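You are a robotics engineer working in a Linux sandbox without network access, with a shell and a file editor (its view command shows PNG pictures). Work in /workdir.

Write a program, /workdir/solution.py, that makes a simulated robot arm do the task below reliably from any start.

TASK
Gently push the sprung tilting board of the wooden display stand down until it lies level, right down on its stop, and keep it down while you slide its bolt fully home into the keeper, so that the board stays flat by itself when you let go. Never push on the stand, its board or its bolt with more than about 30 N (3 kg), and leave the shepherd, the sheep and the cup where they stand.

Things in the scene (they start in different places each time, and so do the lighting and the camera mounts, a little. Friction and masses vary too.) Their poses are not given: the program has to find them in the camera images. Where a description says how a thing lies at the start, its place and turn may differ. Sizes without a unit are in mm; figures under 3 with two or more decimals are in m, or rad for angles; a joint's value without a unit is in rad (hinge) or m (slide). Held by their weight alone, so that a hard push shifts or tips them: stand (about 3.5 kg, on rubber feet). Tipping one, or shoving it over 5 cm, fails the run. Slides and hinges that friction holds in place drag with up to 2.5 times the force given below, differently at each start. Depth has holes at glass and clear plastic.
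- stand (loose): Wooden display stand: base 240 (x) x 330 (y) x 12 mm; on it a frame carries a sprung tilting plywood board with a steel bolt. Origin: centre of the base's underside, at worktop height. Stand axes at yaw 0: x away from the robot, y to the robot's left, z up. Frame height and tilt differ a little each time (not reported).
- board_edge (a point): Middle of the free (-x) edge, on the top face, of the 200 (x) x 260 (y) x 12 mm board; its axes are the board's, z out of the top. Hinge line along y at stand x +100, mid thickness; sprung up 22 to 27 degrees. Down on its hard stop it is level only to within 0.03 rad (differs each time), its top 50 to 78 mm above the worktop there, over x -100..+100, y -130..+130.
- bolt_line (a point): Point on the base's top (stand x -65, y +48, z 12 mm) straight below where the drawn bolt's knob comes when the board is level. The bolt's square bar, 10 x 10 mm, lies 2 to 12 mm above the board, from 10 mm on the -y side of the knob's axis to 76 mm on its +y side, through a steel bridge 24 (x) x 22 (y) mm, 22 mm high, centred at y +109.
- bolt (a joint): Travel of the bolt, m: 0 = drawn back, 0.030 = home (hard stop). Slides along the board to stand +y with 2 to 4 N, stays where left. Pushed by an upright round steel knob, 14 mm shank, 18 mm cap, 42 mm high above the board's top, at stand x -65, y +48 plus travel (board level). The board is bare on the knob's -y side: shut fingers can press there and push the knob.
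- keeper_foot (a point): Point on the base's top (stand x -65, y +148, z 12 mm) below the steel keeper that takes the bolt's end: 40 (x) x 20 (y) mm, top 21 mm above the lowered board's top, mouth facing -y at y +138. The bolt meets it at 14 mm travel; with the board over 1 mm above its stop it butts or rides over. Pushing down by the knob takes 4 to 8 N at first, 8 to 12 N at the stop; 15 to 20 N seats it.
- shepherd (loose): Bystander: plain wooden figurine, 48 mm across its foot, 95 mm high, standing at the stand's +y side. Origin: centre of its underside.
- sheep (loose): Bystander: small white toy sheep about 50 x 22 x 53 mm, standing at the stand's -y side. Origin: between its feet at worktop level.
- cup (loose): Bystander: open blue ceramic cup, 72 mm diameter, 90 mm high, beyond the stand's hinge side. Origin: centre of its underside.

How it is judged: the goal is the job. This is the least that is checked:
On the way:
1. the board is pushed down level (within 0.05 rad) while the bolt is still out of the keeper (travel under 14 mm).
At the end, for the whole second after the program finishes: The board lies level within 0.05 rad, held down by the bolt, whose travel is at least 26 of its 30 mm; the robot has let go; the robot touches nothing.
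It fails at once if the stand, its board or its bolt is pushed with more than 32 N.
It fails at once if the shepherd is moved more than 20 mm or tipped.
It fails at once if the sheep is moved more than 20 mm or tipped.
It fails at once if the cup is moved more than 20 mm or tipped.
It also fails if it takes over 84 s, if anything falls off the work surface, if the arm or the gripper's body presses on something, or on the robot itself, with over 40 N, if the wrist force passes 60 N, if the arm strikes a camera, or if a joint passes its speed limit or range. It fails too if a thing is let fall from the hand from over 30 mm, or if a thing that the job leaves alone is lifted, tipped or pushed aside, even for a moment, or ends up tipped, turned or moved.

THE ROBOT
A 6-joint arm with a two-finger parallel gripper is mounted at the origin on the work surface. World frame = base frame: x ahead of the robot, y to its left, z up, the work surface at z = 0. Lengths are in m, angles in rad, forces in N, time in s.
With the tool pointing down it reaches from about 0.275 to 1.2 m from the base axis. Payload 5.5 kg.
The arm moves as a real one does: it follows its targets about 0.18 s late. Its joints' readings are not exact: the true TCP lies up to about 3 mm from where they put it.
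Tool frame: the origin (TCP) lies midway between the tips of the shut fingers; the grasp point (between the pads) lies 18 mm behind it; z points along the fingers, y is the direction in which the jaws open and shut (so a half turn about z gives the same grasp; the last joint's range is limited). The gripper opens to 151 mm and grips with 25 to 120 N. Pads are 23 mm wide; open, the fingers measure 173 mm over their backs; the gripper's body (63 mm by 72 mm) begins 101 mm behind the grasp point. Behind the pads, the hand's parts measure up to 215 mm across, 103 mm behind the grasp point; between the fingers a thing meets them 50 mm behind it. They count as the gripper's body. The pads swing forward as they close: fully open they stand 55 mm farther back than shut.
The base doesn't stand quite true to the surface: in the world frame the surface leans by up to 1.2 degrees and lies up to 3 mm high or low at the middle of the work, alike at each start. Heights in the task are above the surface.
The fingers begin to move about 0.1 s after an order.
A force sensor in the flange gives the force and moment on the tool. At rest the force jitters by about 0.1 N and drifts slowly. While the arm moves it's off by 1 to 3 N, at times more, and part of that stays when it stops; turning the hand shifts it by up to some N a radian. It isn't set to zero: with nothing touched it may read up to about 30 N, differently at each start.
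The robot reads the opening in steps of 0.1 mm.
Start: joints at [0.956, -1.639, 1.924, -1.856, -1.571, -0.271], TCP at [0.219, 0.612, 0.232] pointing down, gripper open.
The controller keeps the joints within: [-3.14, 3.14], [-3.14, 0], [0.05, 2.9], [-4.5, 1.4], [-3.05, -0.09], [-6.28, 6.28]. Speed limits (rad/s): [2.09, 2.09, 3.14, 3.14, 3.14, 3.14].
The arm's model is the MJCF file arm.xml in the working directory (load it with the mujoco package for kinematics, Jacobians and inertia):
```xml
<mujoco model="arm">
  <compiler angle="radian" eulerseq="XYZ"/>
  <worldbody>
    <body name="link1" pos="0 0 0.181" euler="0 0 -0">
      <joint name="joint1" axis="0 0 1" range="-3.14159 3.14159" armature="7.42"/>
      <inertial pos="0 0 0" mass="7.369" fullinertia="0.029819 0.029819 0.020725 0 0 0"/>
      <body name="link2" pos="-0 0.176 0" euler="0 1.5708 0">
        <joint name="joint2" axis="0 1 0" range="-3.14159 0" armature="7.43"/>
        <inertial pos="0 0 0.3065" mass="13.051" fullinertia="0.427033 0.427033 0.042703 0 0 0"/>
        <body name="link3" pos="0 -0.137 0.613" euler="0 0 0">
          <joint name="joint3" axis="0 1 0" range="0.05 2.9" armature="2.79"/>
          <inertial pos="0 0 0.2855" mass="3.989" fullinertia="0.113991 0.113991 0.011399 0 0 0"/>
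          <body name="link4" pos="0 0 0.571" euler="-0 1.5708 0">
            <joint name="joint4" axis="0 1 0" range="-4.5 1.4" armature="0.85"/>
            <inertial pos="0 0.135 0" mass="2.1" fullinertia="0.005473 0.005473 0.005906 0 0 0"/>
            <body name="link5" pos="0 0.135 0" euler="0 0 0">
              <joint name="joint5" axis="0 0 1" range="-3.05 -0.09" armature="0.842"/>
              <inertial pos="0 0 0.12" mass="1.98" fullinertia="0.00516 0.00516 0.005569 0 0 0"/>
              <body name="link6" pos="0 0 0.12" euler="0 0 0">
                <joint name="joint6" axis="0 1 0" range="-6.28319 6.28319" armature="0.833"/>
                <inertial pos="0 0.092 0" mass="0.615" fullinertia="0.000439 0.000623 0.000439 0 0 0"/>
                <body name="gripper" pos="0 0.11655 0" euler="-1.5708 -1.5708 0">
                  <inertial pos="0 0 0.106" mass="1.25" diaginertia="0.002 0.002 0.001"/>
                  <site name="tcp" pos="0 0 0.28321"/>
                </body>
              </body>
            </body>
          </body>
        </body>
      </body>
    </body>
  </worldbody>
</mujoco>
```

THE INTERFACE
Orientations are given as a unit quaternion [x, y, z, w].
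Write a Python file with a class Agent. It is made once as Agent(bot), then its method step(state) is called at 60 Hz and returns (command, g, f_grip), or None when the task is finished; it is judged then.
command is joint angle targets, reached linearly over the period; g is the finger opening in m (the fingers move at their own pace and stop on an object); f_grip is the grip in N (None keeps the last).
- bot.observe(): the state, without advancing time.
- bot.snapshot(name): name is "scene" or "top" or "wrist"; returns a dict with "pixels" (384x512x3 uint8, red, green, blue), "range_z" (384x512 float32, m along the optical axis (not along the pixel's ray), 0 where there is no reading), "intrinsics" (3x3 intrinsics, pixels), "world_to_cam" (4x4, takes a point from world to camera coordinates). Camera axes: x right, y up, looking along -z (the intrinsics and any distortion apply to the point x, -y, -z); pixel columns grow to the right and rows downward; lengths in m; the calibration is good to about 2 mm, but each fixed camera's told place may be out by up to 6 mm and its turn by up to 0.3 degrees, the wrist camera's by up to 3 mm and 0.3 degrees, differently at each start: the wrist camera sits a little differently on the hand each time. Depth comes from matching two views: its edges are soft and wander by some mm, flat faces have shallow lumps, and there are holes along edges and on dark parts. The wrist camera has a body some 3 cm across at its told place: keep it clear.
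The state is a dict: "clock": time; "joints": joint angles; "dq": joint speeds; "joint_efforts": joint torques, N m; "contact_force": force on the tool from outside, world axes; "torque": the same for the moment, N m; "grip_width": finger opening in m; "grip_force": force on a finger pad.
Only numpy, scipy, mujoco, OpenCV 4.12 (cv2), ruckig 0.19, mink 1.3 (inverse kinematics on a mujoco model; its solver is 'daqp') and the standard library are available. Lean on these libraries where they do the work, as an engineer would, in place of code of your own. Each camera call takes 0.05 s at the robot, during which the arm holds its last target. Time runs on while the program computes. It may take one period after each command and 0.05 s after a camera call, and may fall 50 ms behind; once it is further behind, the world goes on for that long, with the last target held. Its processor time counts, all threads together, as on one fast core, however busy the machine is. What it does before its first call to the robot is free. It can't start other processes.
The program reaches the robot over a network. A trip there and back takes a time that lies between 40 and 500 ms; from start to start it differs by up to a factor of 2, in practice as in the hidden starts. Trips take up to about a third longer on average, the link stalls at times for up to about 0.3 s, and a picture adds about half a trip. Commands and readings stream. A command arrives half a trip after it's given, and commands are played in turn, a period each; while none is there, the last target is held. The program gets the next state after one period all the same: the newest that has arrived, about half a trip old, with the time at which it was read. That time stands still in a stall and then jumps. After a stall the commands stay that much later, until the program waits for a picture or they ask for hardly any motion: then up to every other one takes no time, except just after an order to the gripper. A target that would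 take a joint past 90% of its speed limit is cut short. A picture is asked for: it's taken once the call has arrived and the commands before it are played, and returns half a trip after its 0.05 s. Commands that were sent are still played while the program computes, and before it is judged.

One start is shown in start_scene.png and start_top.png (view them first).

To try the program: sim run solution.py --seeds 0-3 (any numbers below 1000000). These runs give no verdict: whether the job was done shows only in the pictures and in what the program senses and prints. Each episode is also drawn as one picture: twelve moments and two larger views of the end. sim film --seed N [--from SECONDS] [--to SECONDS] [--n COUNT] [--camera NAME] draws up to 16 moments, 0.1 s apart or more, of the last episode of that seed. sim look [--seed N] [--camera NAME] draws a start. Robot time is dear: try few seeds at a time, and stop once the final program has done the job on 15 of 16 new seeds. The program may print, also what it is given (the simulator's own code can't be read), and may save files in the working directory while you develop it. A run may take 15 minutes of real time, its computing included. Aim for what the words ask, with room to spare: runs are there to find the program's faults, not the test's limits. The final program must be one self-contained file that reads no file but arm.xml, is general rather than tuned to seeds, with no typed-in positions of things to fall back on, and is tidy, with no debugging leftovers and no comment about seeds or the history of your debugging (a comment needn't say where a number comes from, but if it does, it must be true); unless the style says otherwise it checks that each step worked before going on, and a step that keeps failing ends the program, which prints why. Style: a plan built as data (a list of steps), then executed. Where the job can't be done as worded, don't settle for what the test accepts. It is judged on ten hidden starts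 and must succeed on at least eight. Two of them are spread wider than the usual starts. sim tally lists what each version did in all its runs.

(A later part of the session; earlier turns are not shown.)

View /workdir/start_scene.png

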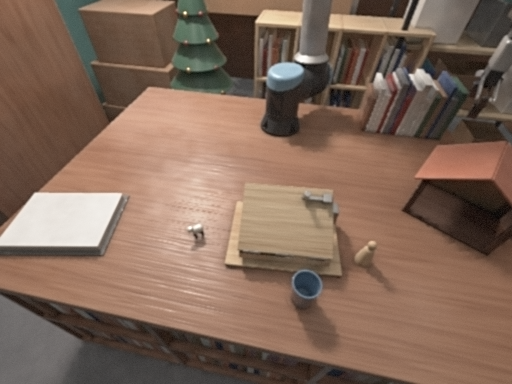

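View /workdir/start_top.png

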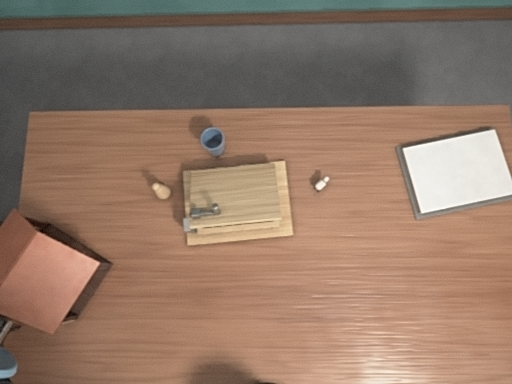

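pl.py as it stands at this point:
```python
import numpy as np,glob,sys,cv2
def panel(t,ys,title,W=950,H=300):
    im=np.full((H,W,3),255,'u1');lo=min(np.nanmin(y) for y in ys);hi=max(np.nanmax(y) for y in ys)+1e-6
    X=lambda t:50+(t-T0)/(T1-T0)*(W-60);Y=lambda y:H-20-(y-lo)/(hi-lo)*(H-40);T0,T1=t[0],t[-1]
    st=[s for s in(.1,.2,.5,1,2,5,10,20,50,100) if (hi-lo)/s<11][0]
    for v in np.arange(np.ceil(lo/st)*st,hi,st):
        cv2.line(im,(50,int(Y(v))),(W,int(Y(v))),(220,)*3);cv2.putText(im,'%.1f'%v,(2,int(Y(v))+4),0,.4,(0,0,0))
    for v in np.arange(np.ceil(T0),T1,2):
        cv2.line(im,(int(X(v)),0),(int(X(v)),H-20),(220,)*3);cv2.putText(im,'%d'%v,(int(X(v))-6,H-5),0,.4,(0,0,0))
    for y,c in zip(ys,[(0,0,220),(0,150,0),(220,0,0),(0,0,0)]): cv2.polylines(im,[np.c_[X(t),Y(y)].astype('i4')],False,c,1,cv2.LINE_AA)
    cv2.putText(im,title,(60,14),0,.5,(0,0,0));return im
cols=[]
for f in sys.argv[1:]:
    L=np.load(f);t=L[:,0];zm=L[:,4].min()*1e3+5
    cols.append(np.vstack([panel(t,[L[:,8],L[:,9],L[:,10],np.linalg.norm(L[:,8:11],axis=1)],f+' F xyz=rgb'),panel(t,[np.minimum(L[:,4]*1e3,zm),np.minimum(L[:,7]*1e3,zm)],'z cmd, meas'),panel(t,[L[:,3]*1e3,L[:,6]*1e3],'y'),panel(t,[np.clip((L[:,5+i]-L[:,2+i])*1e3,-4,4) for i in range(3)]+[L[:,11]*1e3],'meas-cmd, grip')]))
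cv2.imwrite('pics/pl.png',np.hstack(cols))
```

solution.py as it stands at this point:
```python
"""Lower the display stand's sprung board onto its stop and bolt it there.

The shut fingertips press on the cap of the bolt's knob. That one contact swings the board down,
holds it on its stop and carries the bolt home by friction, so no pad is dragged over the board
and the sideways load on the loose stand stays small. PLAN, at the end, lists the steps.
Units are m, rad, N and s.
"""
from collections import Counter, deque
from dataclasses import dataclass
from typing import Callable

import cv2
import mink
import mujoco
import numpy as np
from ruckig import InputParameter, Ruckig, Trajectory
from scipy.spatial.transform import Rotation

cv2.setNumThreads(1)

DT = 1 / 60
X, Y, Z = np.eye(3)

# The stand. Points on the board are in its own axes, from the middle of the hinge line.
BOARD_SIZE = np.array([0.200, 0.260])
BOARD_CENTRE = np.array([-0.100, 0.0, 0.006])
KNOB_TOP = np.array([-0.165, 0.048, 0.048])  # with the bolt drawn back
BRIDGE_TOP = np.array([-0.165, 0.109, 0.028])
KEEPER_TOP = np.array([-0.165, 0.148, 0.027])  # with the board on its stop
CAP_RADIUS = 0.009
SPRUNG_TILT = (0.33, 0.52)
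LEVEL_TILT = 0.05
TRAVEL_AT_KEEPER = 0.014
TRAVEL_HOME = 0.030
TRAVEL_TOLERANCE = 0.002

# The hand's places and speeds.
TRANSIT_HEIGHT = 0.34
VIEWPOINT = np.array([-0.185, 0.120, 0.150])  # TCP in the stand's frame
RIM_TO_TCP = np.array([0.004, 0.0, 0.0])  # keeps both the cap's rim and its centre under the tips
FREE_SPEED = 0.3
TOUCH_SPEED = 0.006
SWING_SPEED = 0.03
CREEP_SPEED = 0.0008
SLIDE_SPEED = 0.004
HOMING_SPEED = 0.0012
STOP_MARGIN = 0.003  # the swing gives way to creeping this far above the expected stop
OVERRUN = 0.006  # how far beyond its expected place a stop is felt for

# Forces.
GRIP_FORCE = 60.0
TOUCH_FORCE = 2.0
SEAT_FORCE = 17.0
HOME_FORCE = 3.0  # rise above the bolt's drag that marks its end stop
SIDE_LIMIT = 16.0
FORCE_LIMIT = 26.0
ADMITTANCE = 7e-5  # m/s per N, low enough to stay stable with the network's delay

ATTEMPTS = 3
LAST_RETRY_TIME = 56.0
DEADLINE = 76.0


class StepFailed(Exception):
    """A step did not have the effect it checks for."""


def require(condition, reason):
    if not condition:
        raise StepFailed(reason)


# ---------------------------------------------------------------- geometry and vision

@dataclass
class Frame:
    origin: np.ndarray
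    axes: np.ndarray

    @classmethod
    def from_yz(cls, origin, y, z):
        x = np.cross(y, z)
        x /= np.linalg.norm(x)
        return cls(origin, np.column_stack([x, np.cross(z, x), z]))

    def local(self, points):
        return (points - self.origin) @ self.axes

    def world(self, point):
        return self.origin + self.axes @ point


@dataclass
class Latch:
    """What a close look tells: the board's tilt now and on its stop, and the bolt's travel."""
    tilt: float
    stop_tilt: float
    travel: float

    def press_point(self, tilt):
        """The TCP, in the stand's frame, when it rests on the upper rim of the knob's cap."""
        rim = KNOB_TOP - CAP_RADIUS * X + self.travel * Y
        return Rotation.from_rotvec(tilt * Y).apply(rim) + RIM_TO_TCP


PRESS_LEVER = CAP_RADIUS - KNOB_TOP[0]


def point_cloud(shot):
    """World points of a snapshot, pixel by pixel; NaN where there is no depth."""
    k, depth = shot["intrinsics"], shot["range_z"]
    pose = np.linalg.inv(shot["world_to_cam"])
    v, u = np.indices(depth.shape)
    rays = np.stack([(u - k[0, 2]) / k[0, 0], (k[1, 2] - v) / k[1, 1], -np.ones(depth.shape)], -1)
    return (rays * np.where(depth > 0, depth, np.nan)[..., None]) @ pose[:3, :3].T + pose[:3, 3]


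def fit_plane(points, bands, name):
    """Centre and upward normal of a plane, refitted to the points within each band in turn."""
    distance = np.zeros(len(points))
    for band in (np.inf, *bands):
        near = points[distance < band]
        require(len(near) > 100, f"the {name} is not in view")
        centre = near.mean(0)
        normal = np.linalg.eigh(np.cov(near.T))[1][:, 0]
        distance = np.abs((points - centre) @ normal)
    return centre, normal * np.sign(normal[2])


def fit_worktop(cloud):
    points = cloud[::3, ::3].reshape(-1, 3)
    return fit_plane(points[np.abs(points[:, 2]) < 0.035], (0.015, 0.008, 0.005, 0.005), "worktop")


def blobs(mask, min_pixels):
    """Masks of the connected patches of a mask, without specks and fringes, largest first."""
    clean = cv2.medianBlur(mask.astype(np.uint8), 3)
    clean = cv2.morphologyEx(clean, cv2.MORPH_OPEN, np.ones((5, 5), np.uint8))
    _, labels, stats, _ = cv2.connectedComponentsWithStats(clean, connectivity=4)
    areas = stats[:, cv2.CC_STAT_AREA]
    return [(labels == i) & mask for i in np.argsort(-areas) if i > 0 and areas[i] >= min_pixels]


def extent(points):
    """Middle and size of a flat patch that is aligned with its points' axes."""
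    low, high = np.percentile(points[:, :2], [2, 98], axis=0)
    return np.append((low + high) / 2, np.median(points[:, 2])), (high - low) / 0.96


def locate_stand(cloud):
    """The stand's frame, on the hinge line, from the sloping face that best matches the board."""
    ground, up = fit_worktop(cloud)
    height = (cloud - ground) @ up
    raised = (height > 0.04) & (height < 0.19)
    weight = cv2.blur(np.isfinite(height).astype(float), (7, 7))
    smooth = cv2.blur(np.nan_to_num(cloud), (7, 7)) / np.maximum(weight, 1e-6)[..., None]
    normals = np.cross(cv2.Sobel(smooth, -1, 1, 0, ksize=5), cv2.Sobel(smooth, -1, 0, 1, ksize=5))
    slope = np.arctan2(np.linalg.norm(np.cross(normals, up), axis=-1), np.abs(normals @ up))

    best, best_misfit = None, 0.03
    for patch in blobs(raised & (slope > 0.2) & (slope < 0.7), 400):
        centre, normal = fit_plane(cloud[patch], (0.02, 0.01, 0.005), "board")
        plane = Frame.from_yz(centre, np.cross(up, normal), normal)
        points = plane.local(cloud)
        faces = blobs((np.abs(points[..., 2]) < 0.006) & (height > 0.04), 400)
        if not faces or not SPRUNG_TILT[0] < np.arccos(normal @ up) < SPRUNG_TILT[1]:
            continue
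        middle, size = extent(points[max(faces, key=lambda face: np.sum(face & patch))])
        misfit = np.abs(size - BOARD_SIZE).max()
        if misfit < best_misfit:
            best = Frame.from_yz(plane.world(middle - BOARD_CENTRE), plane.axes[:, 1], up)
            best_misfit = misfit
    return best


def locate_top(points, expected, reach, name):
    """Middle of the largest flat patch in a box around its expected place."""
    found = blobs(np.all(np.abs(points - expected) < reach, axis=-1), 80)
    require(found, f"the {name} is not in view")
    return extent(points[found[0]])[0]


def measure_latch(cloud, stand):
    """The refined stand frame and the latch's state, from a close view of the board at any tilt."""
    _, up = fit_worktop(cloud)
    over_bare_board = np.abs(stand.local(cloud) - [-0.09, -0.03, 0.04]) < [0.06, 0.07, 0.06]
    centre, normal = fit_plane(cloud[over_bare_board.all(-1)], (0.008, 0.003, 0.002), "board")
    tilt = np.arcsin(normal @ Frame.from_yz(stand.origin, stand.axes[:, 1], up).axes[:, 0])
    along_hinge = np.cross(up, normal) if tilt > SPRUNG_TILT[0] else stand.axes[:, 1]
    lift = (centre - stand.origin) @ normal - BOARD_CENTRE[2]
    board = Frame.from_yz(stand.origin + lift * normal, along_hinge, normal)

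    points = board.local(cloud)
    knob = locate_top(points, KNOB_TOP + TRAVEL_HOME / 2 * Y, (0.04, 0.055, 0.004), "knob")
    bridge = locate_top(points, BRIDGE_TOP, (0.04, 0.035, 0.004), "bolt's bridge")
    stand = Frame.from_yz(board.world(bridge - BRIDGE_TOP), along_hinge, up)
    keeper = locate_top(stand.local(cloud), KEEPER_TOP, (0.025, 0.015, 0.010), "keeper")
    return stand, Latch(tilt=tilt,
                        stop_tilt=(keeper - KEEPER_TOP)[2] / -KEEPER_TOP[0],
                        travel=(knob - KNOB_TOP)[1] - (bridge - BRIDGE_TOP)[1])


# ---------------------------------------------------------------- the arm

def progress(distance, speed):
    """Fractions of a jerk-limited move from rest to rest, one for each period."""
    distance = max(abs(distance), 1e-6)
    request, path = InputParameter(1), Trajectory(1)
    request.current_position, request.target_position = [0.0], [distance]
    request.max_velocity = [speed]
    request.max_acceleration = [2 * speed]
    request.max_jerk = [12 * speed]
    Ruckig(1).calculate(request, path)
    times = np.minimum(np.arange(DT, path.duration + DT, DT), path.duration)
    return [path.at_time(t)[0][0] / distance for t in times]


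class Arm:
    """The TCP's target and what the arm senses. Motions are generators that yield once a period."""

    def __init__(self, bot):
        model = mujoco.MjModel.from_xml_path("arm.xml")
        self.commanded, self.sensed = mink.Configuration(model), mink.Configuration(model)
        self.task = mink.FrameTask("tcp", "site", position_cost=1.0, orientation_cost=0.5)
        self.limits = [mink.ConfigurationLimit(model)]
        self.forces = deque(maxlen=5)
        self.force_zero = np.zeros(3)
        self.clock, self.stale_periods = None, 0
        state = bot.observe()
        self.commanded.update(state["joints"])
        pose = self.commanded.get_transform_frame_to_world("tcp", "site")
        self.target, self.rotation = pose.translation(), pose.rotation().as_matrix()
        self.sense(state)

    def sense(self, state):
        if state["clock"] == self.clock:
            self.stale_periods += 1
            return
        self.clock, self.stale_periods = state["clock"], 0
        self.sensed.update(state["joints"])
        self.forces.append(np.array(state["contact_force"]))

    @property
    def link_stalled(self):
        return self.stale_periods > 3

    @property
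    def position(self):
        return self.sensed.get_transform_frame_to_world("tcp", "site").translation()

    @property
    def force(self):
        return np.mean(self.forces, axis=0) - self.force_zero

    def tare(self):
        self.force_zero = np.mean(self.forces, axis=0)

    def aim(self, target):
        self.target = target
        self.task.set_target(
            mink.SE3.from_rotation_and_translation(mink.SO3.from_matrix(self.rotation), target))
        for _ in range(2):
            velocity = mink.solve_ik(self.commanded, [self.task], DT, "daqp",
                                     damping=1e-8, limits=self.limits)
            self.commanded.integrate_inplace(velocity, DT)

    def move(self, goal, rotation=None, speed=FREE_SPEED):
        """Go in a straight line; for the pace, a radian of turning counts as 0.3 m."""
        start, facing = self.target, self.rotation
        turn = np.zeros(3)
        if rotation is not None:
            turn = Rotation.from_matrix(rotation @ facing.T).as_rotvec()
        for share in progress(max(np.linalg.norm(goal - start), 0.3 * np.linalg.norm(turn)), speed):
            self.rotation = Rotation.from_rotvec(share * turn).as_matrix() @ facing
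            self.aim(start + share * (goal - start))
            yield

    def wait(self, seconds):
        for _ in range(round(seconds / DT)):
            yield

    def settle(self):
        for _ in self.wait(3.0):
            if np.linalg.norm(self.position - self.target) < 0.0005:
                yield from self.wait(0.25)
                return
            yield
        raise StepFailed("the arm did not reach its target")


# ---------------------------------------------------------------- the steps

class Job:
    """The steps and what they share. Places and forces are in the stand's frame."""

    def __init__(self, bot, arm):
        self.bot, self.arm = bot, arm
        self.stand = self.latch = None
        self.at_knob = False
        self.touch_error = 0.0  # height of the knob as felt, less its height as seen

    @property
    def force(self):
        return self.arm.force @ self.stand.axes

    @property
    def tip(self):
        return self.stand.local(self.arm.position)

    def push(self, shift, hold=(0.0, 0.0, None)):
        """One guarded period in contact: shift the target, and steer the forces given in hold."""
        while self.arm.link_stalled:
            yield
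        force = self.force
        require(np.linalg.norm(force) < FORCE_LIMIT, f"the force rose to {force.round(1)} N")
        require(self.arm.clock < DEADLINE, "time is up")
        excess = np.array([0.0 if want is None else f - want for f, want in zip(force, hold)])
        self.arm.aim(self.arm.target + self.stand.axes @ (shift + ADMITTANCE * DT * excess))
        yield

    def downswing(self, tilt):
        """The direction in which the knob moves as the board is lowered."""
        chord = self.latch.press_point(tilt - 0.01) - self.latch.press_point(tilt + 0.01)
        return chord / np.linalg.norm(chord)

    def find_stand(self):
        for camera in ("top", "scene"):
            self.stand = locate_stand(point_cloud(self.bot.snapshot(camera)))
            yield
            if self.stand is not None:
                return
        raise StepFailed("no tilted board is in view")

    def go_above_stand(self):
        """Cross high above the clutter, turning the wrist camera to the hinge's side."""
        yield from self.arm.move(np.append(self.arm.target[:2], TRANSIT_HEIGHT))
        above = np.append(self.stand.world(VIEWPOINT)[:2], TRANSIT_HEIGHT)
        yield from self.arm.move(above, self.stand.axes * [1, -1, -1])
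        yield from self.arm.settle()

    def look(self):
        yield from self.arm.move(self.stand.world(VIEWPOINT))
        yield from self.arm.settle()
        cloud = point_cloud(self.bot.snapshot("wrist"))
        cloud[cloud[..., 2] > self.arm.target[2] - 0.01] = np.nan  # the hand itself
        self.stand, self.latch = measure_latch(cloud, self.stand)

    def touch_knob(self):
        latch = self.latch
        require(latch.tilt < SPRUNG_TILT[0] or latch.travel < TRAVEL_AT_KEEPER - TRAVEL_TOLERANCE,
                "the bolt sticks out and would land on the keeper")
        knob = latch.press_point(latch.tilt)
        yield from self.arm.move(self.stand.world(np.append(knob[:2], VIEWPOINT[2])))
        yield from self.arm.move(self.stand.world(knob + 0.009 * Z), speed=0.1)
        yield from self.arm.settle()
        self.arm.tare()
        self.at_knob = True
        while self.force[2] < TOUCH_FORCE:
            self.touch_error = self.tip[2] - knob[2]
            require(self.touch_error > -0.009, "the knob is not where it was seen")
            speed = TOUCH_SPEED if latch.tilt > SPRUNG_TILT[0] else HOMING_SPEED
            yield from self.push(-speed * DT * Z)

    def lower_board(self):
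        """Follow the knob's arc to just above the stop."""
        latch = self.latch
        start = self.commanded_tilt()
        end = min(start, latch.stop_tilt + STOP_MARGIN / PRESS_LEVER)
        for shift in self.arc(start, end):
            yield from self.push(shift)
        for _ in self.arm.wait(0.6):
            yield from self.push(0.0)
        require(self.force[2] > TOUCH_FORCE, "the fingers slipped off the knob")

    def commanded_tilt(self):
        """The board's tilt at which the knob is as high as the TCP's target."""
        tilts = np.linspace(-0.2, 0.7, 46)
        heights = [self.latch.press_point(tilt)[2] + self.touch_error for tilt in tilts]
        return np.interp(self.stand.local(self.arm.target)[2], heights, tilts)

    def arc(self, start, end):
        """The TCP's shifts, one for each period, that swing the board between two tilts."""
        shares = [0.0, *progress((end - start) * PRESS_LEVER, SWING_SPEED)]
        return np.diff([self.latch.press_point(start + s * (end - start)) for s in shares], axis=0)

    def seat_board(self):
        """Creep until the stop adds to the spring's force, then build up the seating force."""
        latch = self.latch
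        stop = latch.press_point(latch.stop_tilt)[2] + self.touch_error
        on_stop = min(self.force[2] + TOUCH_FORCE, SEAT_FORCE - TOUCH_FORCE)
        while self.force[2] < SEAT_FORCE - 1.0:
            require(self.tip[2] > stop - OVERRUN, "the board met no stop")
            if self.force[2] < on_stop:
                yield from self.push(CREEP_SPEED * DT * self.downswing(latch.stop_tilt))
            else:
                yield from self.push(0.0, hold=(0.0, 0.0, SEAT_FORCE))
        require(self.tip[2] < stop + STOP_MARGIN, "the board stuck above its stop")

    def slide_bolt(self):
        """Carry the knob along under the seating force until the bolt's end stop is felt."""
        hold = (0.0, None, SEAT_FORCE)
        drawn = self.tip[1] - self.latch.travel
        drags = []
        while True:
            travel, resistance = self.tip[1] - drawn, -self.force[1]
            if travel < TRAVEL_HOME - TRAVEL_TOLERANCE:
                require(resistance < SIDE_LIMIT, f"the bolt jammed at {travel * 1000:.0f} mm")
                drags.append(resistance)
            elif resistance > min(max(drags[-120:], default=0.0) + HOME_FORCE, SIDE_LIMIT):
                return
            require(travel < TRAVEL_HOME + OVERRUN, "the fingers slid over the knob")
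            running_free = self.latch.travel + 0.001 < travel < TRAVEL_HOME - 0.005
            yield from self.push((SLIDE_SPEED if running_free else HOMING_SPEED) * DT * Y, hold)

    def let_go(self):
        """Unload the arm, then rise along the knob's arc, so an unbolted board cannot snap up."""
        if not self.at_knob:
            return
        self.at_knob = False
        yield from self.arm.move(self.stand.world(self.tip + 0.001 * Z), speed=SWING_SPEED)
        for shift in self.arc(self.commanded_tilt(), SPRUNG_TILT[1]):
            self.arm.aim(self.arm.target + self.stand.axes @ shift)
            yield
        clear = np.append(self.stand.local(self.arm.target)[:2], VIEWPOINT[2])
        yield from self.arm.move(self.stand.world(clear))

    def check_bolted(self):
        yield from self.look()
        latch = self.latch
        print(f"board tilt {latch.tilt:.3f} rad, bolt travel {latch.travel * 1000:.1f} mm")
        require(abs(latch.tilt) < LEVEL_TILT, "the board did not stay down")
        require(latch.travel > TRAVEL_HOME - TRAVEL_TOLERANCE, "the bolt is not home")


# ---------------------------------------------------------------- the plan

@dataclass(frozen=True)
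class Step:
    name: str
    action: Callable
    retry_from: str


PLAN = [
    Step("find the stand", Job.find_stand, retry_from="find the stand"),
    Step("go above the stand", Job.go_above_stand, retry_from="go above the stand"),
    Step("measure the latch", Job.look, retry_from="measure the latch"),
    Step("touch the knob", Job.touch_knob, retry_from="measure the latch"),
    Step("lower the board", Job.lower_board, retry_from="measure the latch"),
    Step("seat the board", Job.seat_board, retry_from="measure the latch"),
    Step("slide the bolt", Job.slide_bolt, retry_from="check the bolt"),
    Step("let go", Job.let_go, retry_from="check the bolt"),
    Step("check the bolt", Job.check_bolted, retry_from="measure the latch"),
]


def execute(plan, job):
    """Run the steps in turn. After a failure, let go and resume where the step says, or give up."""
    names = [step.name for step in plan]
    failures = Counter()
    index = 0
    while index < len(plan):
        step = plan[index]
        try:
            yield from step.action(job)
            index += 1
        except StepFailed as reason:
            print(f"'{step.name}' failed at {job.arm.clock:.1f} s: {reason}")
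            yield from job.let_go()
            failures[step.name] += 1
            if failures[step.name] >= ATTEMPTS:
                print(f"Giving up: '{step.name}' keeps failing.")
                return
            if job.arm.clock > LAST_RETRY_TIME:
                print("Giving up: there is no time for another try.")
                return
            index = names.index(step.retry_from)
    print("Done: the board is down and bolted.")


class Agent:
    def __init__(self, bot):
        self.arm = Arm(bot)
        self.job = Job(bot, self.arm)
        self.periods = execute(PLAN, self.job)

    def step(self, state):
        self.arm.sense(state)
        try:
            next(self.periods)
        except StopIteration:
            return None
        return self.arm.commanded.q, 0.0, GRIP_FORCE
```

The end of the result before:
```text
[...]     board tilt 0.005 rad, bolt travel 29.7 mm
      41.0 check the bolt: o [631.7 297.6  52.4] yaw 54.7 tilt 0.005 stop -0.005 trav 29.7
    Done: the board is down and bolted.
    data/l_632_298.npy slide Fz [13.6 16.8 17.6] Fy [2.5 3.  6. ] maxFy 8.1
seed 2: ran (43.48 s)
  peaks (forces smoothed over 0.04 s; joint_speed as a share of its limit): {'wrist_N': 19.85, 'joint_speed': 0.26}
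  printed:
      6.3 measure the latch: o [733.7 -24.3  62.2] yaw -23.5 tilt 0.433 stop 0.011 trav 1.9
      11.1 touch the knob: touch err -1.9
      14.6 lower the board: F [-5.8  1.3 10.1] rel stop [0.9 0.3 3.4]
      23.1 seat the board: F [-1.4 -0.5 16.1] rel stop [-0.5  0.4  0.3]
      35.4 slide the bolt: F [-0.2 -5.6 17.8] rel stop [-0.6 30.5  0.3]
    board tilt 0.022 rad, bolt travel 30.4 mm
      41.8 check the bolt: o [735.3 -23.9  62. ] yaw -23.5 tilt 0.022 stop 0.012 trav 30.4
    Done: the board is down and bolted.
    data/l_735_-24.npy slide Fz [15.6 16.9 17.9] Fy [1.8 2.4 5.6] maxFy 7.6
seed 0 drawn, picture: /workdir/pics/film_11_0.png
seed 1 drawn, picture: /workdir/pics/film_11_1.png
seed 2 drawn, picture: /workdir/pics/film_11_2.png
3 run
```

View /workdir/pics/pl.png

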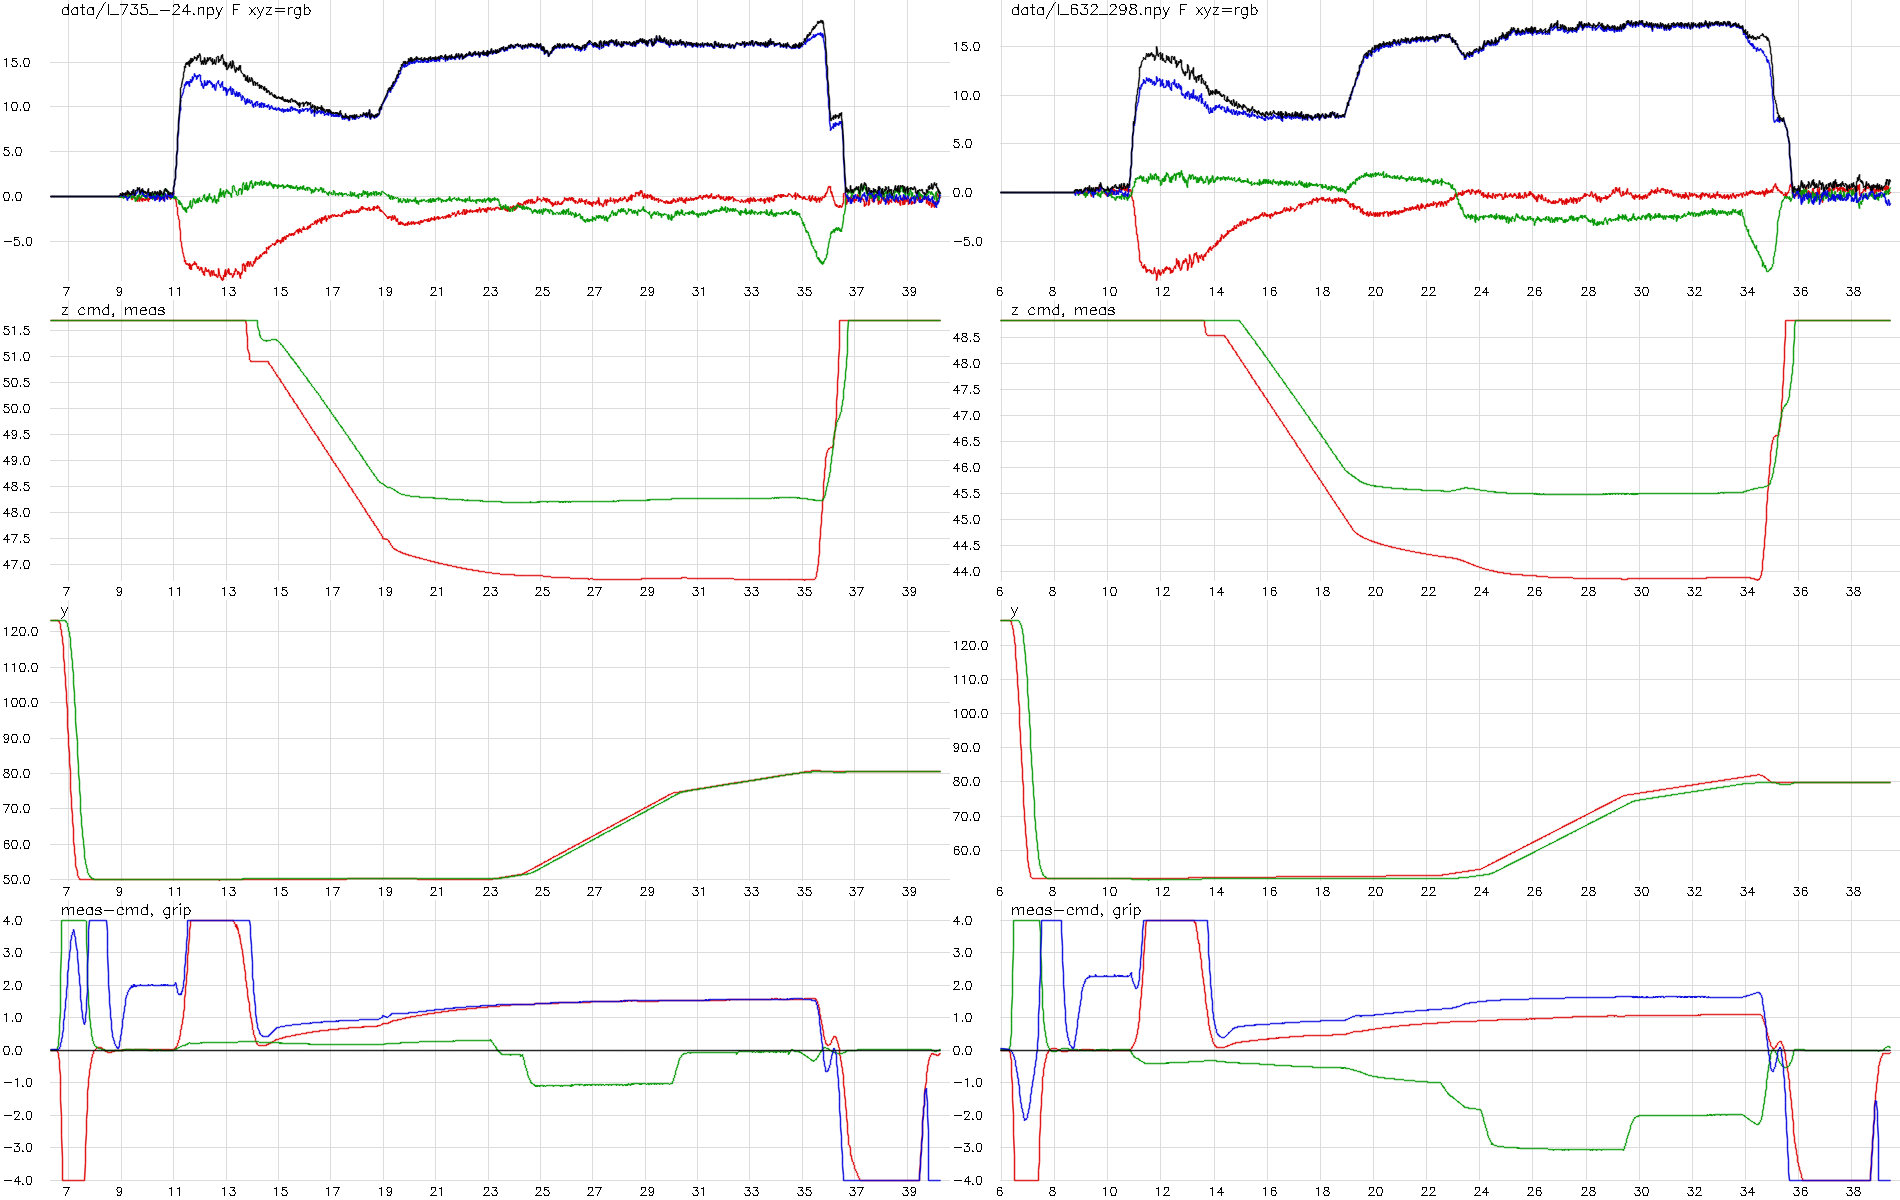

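```bash
cd /workdir; python - <<'E'
s=open('solution.py').read()
def r(a,b):
    global s
    assert s.count(a)==1,a
    s=s.replace(a,b)
r("from typing import","from itertools import cycle\nfrom typing import")
r("0.120, 0.150])  # TCP in the stand's frame\n","0.120, 0.160])  # TCP in the stand's frame\nVIEW_SHIFTS = (0.0 * Y, 0.015 * Y, 0.03 * Y - 0.02 * X)  # a repeated look gets a new angle\n")
r("TOUCH_SPEED = 0.006\n","TOUCH_SPEED = 0.006\nTOUCH_SPEED_NEAR_STOP = 0.002\n")
r("DEADLINE = 76.0","DEADLINE = 74.0")
r("LAST_RETRY_TIME = 56.0","LAST_RETRY_TIME = 52.0")
r("        self.at_knob = False\n        self.touch_error","        self.view_shifts = cycle(VIEW_SHIFTS)\n        self.at_knob = False\n        self.touch_error")
r("move(self.stand.world(VIEWPOINT))","move(self.stand.world(VIEWPOINT + next(self.view_shifts)))")
r('''        require(latch.tilt < SPRUNG_TILT[0] or latch.travel < TRAVEL_AT_KEEPER - TRAVEL_TOLERANCE,
''','''        sprung_up = latch.tilt > SPRUNG_TILT[0]
        require(not sprung_up or latch.travel < TRAVEL_AT_KEEPER - TRAVEL_TOLERANCE,
''')
r('''            speed = TOUCH_SPEED if latch.tilt > SPRUNG_TILT[0] else HOMING_SPEED
            yield from self.push(-speed * DT * Z)
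''','''            yield from self.push(-(TOUCH_SPEED if sprung_up else TOUCH_SPEED_NEAR_STOP) * DT * Z)
''')
r('''        for shift in self.arc(start, end):
''','''        onto_arc = (latch.press_point(start) - latch.press_point(latch.tilt)) * X
        for shift in (onto_arc, *self.arc(start, end)):
''')
r('"""Follow the knob\'s arc to just above the stop."""','"""Join the knob\'s arc from the straight approach and follow it to just above the stop."""')
r('''        on_stop = min(self.force[2] + TOUCH_FORCE, SEAT_FORCE - TOUCH_FORCE)
        while self.force[2] < SEAT_FORCE - 1.0:''','''        on_stop = min(self.force[2], SPRING_FORCE) + TOUCH_FORCE
        while self.force[2] < SEAT_FORCE - 1.5:''')
r("SEAT_FORCE = 17.0\n","SPRING_FORCE = 12.0  # the most that the spring alone pushes back with\nSEAT_FORCE = 17.0\n")
r('''                require(resistance < SIDE_LIMIT, f"the bolt jammed at {travel * 1000:.0f} mm")
                drags.append(resistance)
''','''                if resistance > SIDE_LIMIT:
                    break
                drags.append(resistance)
''')
r('''else HOMING_SPEED) * DT * Y, hold)
''','''else HOMING_SPEED) * DT * Y, hold)
        if travel < TRAVEL_AT_KEEPER + OVERRUN:
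            while self.tip[1] - drawn > TRAVEL_AT_KEEPER / 2:  # draw it clear of the keeper again
                yield from self.push(-HOMING_SPEED * DT * Y, hold)
        raise StepFailed(f"the bolt jammed at {travel * 1000:.0f} mm")
''')
open('solution.py','w').write(s)
E
cat solution.py devtail.py > dev.py; cp dev.py dev2.py; echo "HOME_FORCE=30" >> dev2.py; sim run dev2.py --seeds 3-6;  python pl.py $(ls -t data/l_* | head -2)
```

View /workdir/pics/pl.png

```text
seed 3: ran (43.3 s)
  peaks (forces smoothed over 0.04 s; joint_speed as a share of its limit): {'wrist_N': 22.07, 'joint_speed': 0.35}
  printed:
      6.7 measure the latch: o [654.8 -53.1  51.6] yaw 16.2 tilt 0.417 stop -0.007 trav 1.7
      11.9 touch the knob: touch err -1.2
      15.4 lower the board: F [-2.2  0.9  9.3] rel stop [ 0.9 -0.1  3.6]
      20.3 seat the board: F [-2.   1.6 15.5] rel stop [ 0.1 -0.2  0.6]
      34.7 slide the bolt: F [ -0.8 -16.1  13.7] rel stop [ 0.1 31.2  0.6]
    board tilt 0.007 rad, bolt travel 30.2 mm
      41.5 check the bolt: o [655.  -52.8  51.3] yaw 16.2 tilt 0.007 stop -0.004 trav 30.2
    Done: the board is down and bolted.
    data/l_655_-53.npy slide Fz [12.5 16.3 17.6] Fy [ 2.  10.8 16.2] maxFy 17.0
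seed 4: ran (42.38 s)
  peaks (forces smoothed over 0.04 s; joint_speed as a share of its limit): {'wrist_N': 26.7, 'joint_speed': 0.27}
  printed:
      6.9 measure the latch: o [ 733.2 -132.9   59.1] yaw -29.2 tilt 0.414 stop -0.009 trav 1.4
      11.5 touch the knob: touch err 1.5
      15.0 lower the board: F [-2.7  0.5  8.3] rel stop [0.7 0.3 3.5]
      21.2 seat the board: F [-2.7 -0.5 15.5] rel stop [-0.3  0.3  0.5]
      34.0 slide the bolt: F [ -0.3 -16.   18.9] rel stop [-0.4 30.5  0.3]
    board tilt 0.002 rad, bolt travel 30.2 mm
      40.6 check the bolt: o [ 734.1 -132.8   59.5] yaw -29.2 tilt 0.002 stop -0.011 trav 30.2
    Done: the board is down and bolted.
    data/l_734_-133.npy slide Fz [15.2 16.4 19. ] Fy [ 2.6  7.6 16.2] maxFy 18.5
seed 5: ran (42.61 s)
  peaks (forces smoothed over 0.04 s; joint_speed as a share of its limit): {'wrist_N': 24.88, 'joint_speed': 0.26}
  printed:
      6.5 measure the latch: o [785.4 -55.5  51.6] yaw -12.5 tilt 0.414 stop -0.009 trav 0.6
      11.1 touch the knob: touch err 0.5
      14.7 lower the board: F [-3.2  0.9  8.4] rel stop [0.7 0.2 3.5]
      21.1 seat the board: F [-2.3  0.1 15.5] rel stop [-0.3  0.3  0.6]
      34.4 slide the bolt: F [ -0.2 -16.1  17.8] rel stop [-0.5 31.4  0.6]
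    board tilt 0.003 rad, bolt travel 30.8 mm
      41.0 check the bolt: o [784.9 -56.7  51.7] yaw -12.5 tilt 0.003 stop -0.010 trav 30.8
    Done: the board is down and bolted.
    data/l_785_-57.npy slide Fz [15.3 16.8 18. ] Fy [ 3.8  7.7 16.2] maxFy 17.8
seed 6: ran (46.31 s)
  peaks (forces smoothed over 0.04 s; joint_speed as a share of its limit): {'wrist_N': 22.99, 'joint_speed': 0.37}
  printed:
      6.1 measure the latch: o [599.7 -39.9  66.6] yaw 4.9 tilt 0.428 stop 0.006 trav 2.5
      11.1 touch the knob: touch err -2.3
      14.6 lower the board: F [-2.   1.6  7.7] rel stop [0.9 0.  3.4]
      21.6 seat the board: F [-1.9  1.2 15.5] rel stop [-0.1  0.2  0.2]
      38.0 slide the bolt: F [ -0.4 -15.8  16.5] rel stop [-0.1 33.7  0.1]
    'slide the bolt' failed at 38.0 s: the fingers slid over the knob
    board tilt 0.017 rad, bolt travel 30.0 mm
      44.7 check the bolt: o [600.2 -39.1  66.4] yaw 4.9 tilt 0.017 stop 0.007 trav 30.0
    Done: the board is down and bolted.
    data/l_600_-39.npy slide Fz [-2.3 15.9 17.6] Fy [ 3.5 15.  16.3] maxFy 16.3
seed 3 drawn, picture: /workdir/pics/film_15_3.png
seed 4 drawn, picture: /workdir/pics/film_15_4.png
seed 5 drawn, picture: /workdir/pics/film_15_5.png
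seed 6 drawn, picture: /workdir/pics/film_15_6.png
4 run
```

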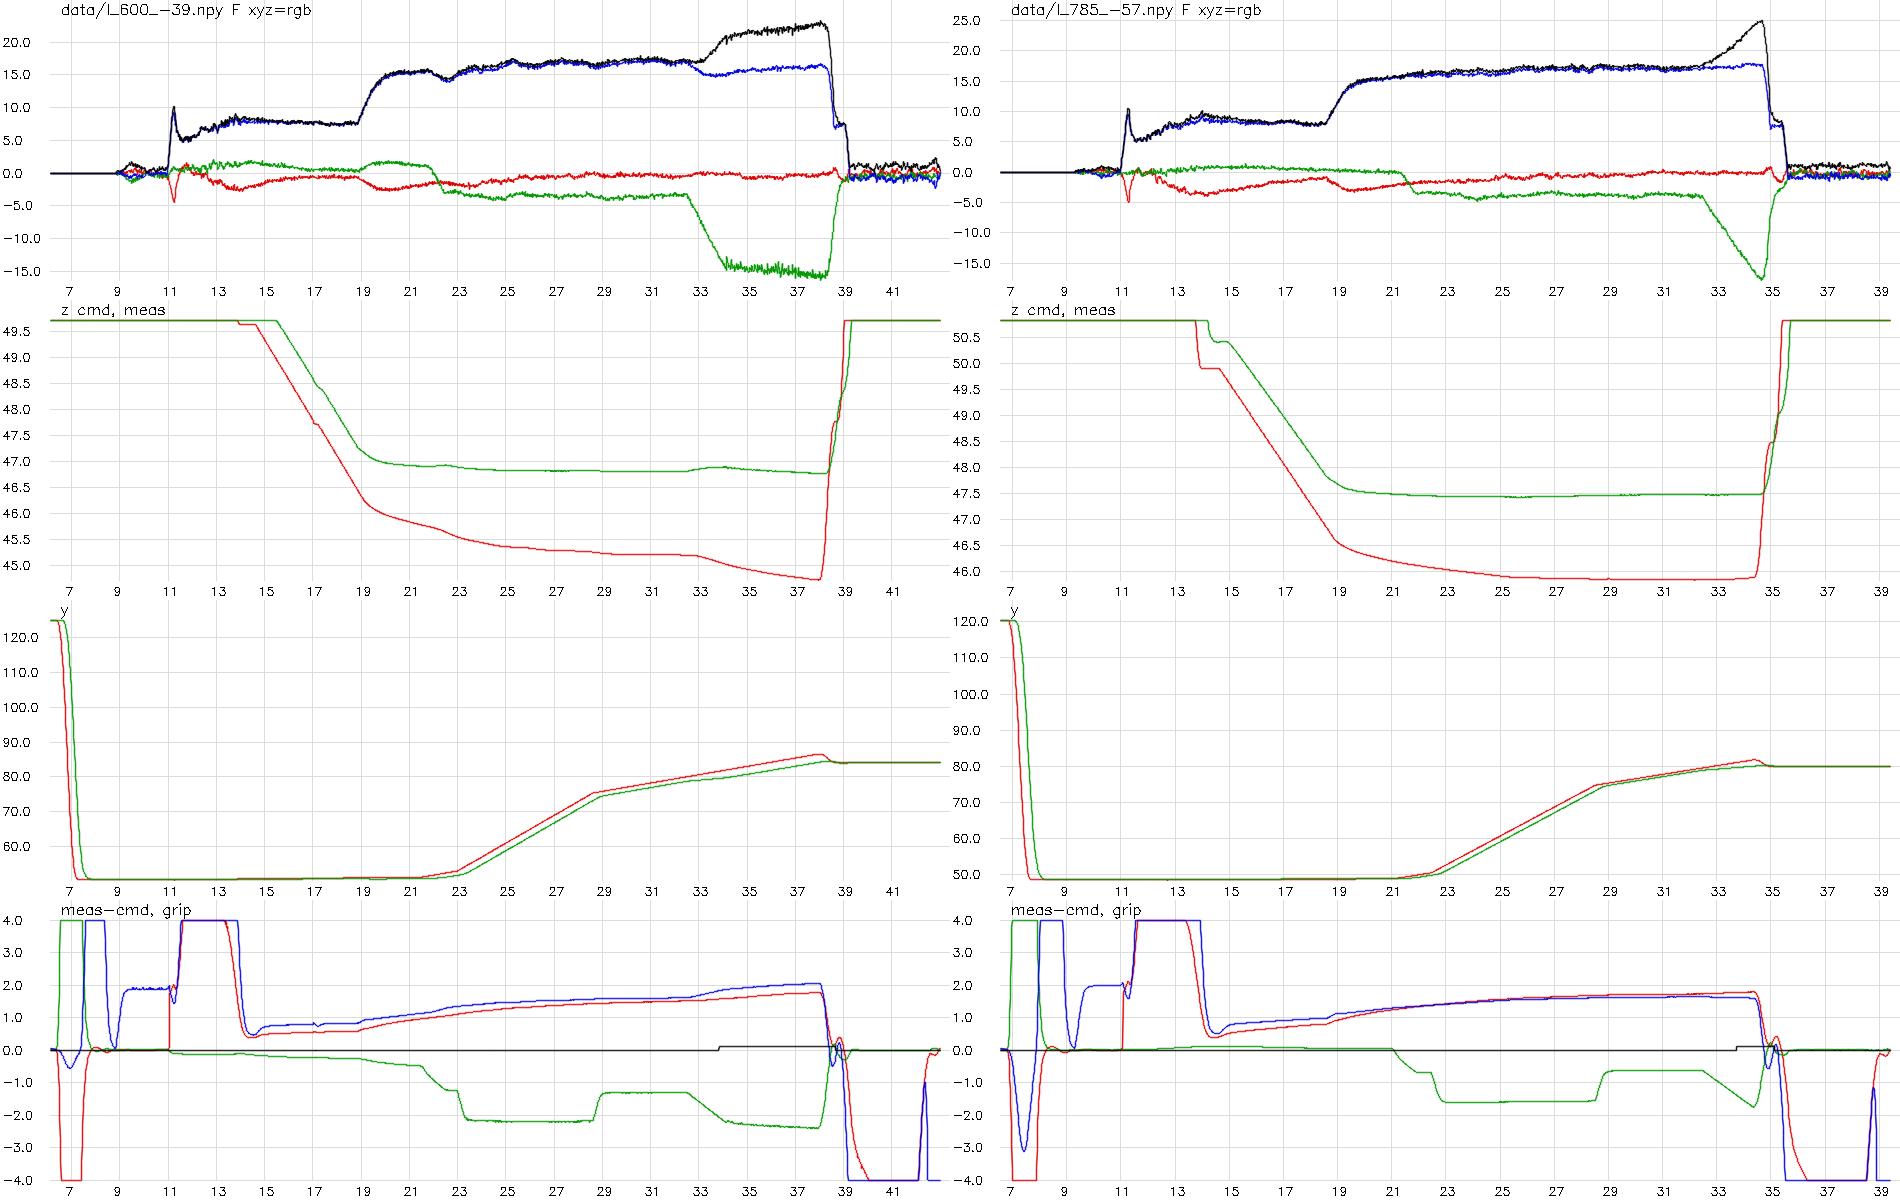

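```bash
cd /workdir; python - <<'E'
s=open('solution.py').read()
def r(a,b):
    global s
    assert s.count(a)==1,a
    s=s.replace(a,b)
r("TOUCH_FORCE = 2.0","TOUCH_FORCE = 3.0")
r("SIDE_LIMIT = 16.0","SIDE_LIMIT = 14.0")
r("SEAT_FORCE = 17.0\n","STOP_FORCE = 2.0  # rise above the spring's force that marks the board's stop\nSEAT_FORCE = 17.0\n")
r("SPRING_FORCE) + TOUCH_FORCE","SPRING_FORCE) + STOP_FORCE")
open('solution.py','w').write(s)
E
cat solution.py devtail.py > dev.py
cp dev.py dev2.py; cat >> dev2.py <<'E'
_p=Job.push
def push(s,shift,hold=(0.,0.,None)):
    if s.ph==6 and s.tip[1]>.069 and not hasattr(s,'inj'):
        s.inj=1; raise StepFailed('injected')
    yield from _p(s,shift,hold)
Job.push=push
E
cp dev.py dev3.py; cat >> dev3.py <<'E'
_p=Job.push;_seat=PLAN[5].action;Job.n=0
def seat(j):
    j.n+=1
    if j.n>1: yield from _seat(j)
PLAN[5]=Step(PLAN[5].name,seat,PLAN[5].retry_from)
def push(s,shift,hold=(0.,0.,None)):
    yield from _p(s,shift,(*hold[:2],None) if s.n==1 else hold)
Job.push=push
E
sim run dev2.py --seeds 7; sim run dev3.py --seeds 8
```

```text
seed 7: ran (64.58 s)
  peaks (forces smoothed over 0.04 s; joint_speed as a share of its limit): {'wrist_N': 21.17, 'joint_speed': 0.26}
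  printed:
      6.6 measure the latch: o [682.9 -67.8  57. ] yaw -45.4 tilt 0.442 stop 0.019 trav 6.3
      12.1 touch the knob: touch err -2.3
      15.7 lower the board: F [-2.6  0.2  9.5] rel stop [1.  0.5 3.6]
      21.3 seat the board: F [-2.  -1.9 15.5] rel stop [-0.2  0.7  0.3]
      26.1 slide the bolt: F [-0.6 -1.9 16.7] rel stop [-0.3 14.8  0.2]
    'slide the bolt' failed at 26.1 s: injected
    board tilt 0.031 rad, bolt travel 21.5 mm
      32.6 check the bolt: o [683.5 -68.4  57.2] yaw -45.4 tilt 0.031 stop 0.017 trav 21.5
    'check the bolt' failed at 32.6 s: the bolt is not home
      34.3 measure the latch: o [683.1 -68.4  57.2] yaw -45.4 tilt 0.032 stop 0.018 trav 22.0
      44.2 touch the knob: touch err -2.2
      44.8 lower the board: F [-2.6 -2.7  8.3] rel stop [0.6 0.  2. ]
      50.0 seat the board: F [-1.6 -1.5 15.5] rel stop [ 0.  -0.2  0.3]
      56.3 slide the bolt: F [-0.5 -6.  18.3] rel stop [-0.1  8.9  0.1]
    board tilt 0.030 rad, bolt travel 30.3 mm
      62.8 check the bolt: o [682.4 -68.4  57.1] yaw -45.4 tilt 0.030 stop 0.018 trav 30.3
    Done: the board is down and bolted.
    data/l_682_-68.npy slide Fz [-1.1 16.1 18.4] Fy [1.9 2.8 6.1] maxFy 8.7
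seed 7 drawn, picture: /workdir/pics/film_16_7.png
1 run
seed 8: ran (41.94 s)
  peaks (forces smoothed over 0.04 s; joint_speed as a share of its limit): {'wrist_N': 11.55, 'joint_speed': 0.29}
  printed:
      6.0 measure the latch: o [628.8  52.9  64.7] yaw -12.2 tilt 0.415 stop -0.007 trav 2.7
      10.9 touch the knob: touch err -2.1
      14.5 lower the board: F [-2.6  1.3  7.6] rel stop [0.7 0.3 3.4]
      29.7 slide the bolt: F [ 0.2 -4.   5.7] rel stop [ 0.7 33.6  3.5]
    'slide the bolt' failed at 29.7 s: the fingers slid over the knob
    board tilt 0.414 rad, bolt travel 17.9 mm
      36.0 check the bolt: o [628.8  52.6  64.9] yaw -12.1 tilt 0.414 stop -0.008 trav 17.9
    'check the bolt' failed at 36.0 s: the board did not stay down
      37.5 measure the latch: o [629.4  52.8  64.8] yaw -12.2 tilt 0.414 stop -0.006 trav 17.8
      37.5 touch the knob: touch err -2.1
    'touch the knob' failed at 37.5 s: the bolt sticks out and would land on the keeper
      39.0 measure the latch: o [629.   53.1  64.8] yaw -12.1 tilt 0.414 stop -0.008 trav 17.1
      39.0 touch the knob: touch err -2.1
    'touch the knob' failed at 39.0 s: the bolt sticks out and would land on the keeper
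      40.4 measure the latch: o [629.   52.9  64.8] yaw -12.1 tilt 0.414 stop -0.007 trav 17.2
      40.4 touch the knob: touch err -2.1
    'touch the knob' failed at 40.4 s: the bolt sticks out and would land on the keeper
    Giving up: 'touch the knob' keeps failing.
    data/l_629_53.npy slide Fz [-1.4  6.8 42.6] Fy [3.6 8.2 9. ] maxFy 9.0
seed 8 drawn, picture: /workdir/pics/film_17_8.png
1 run
```

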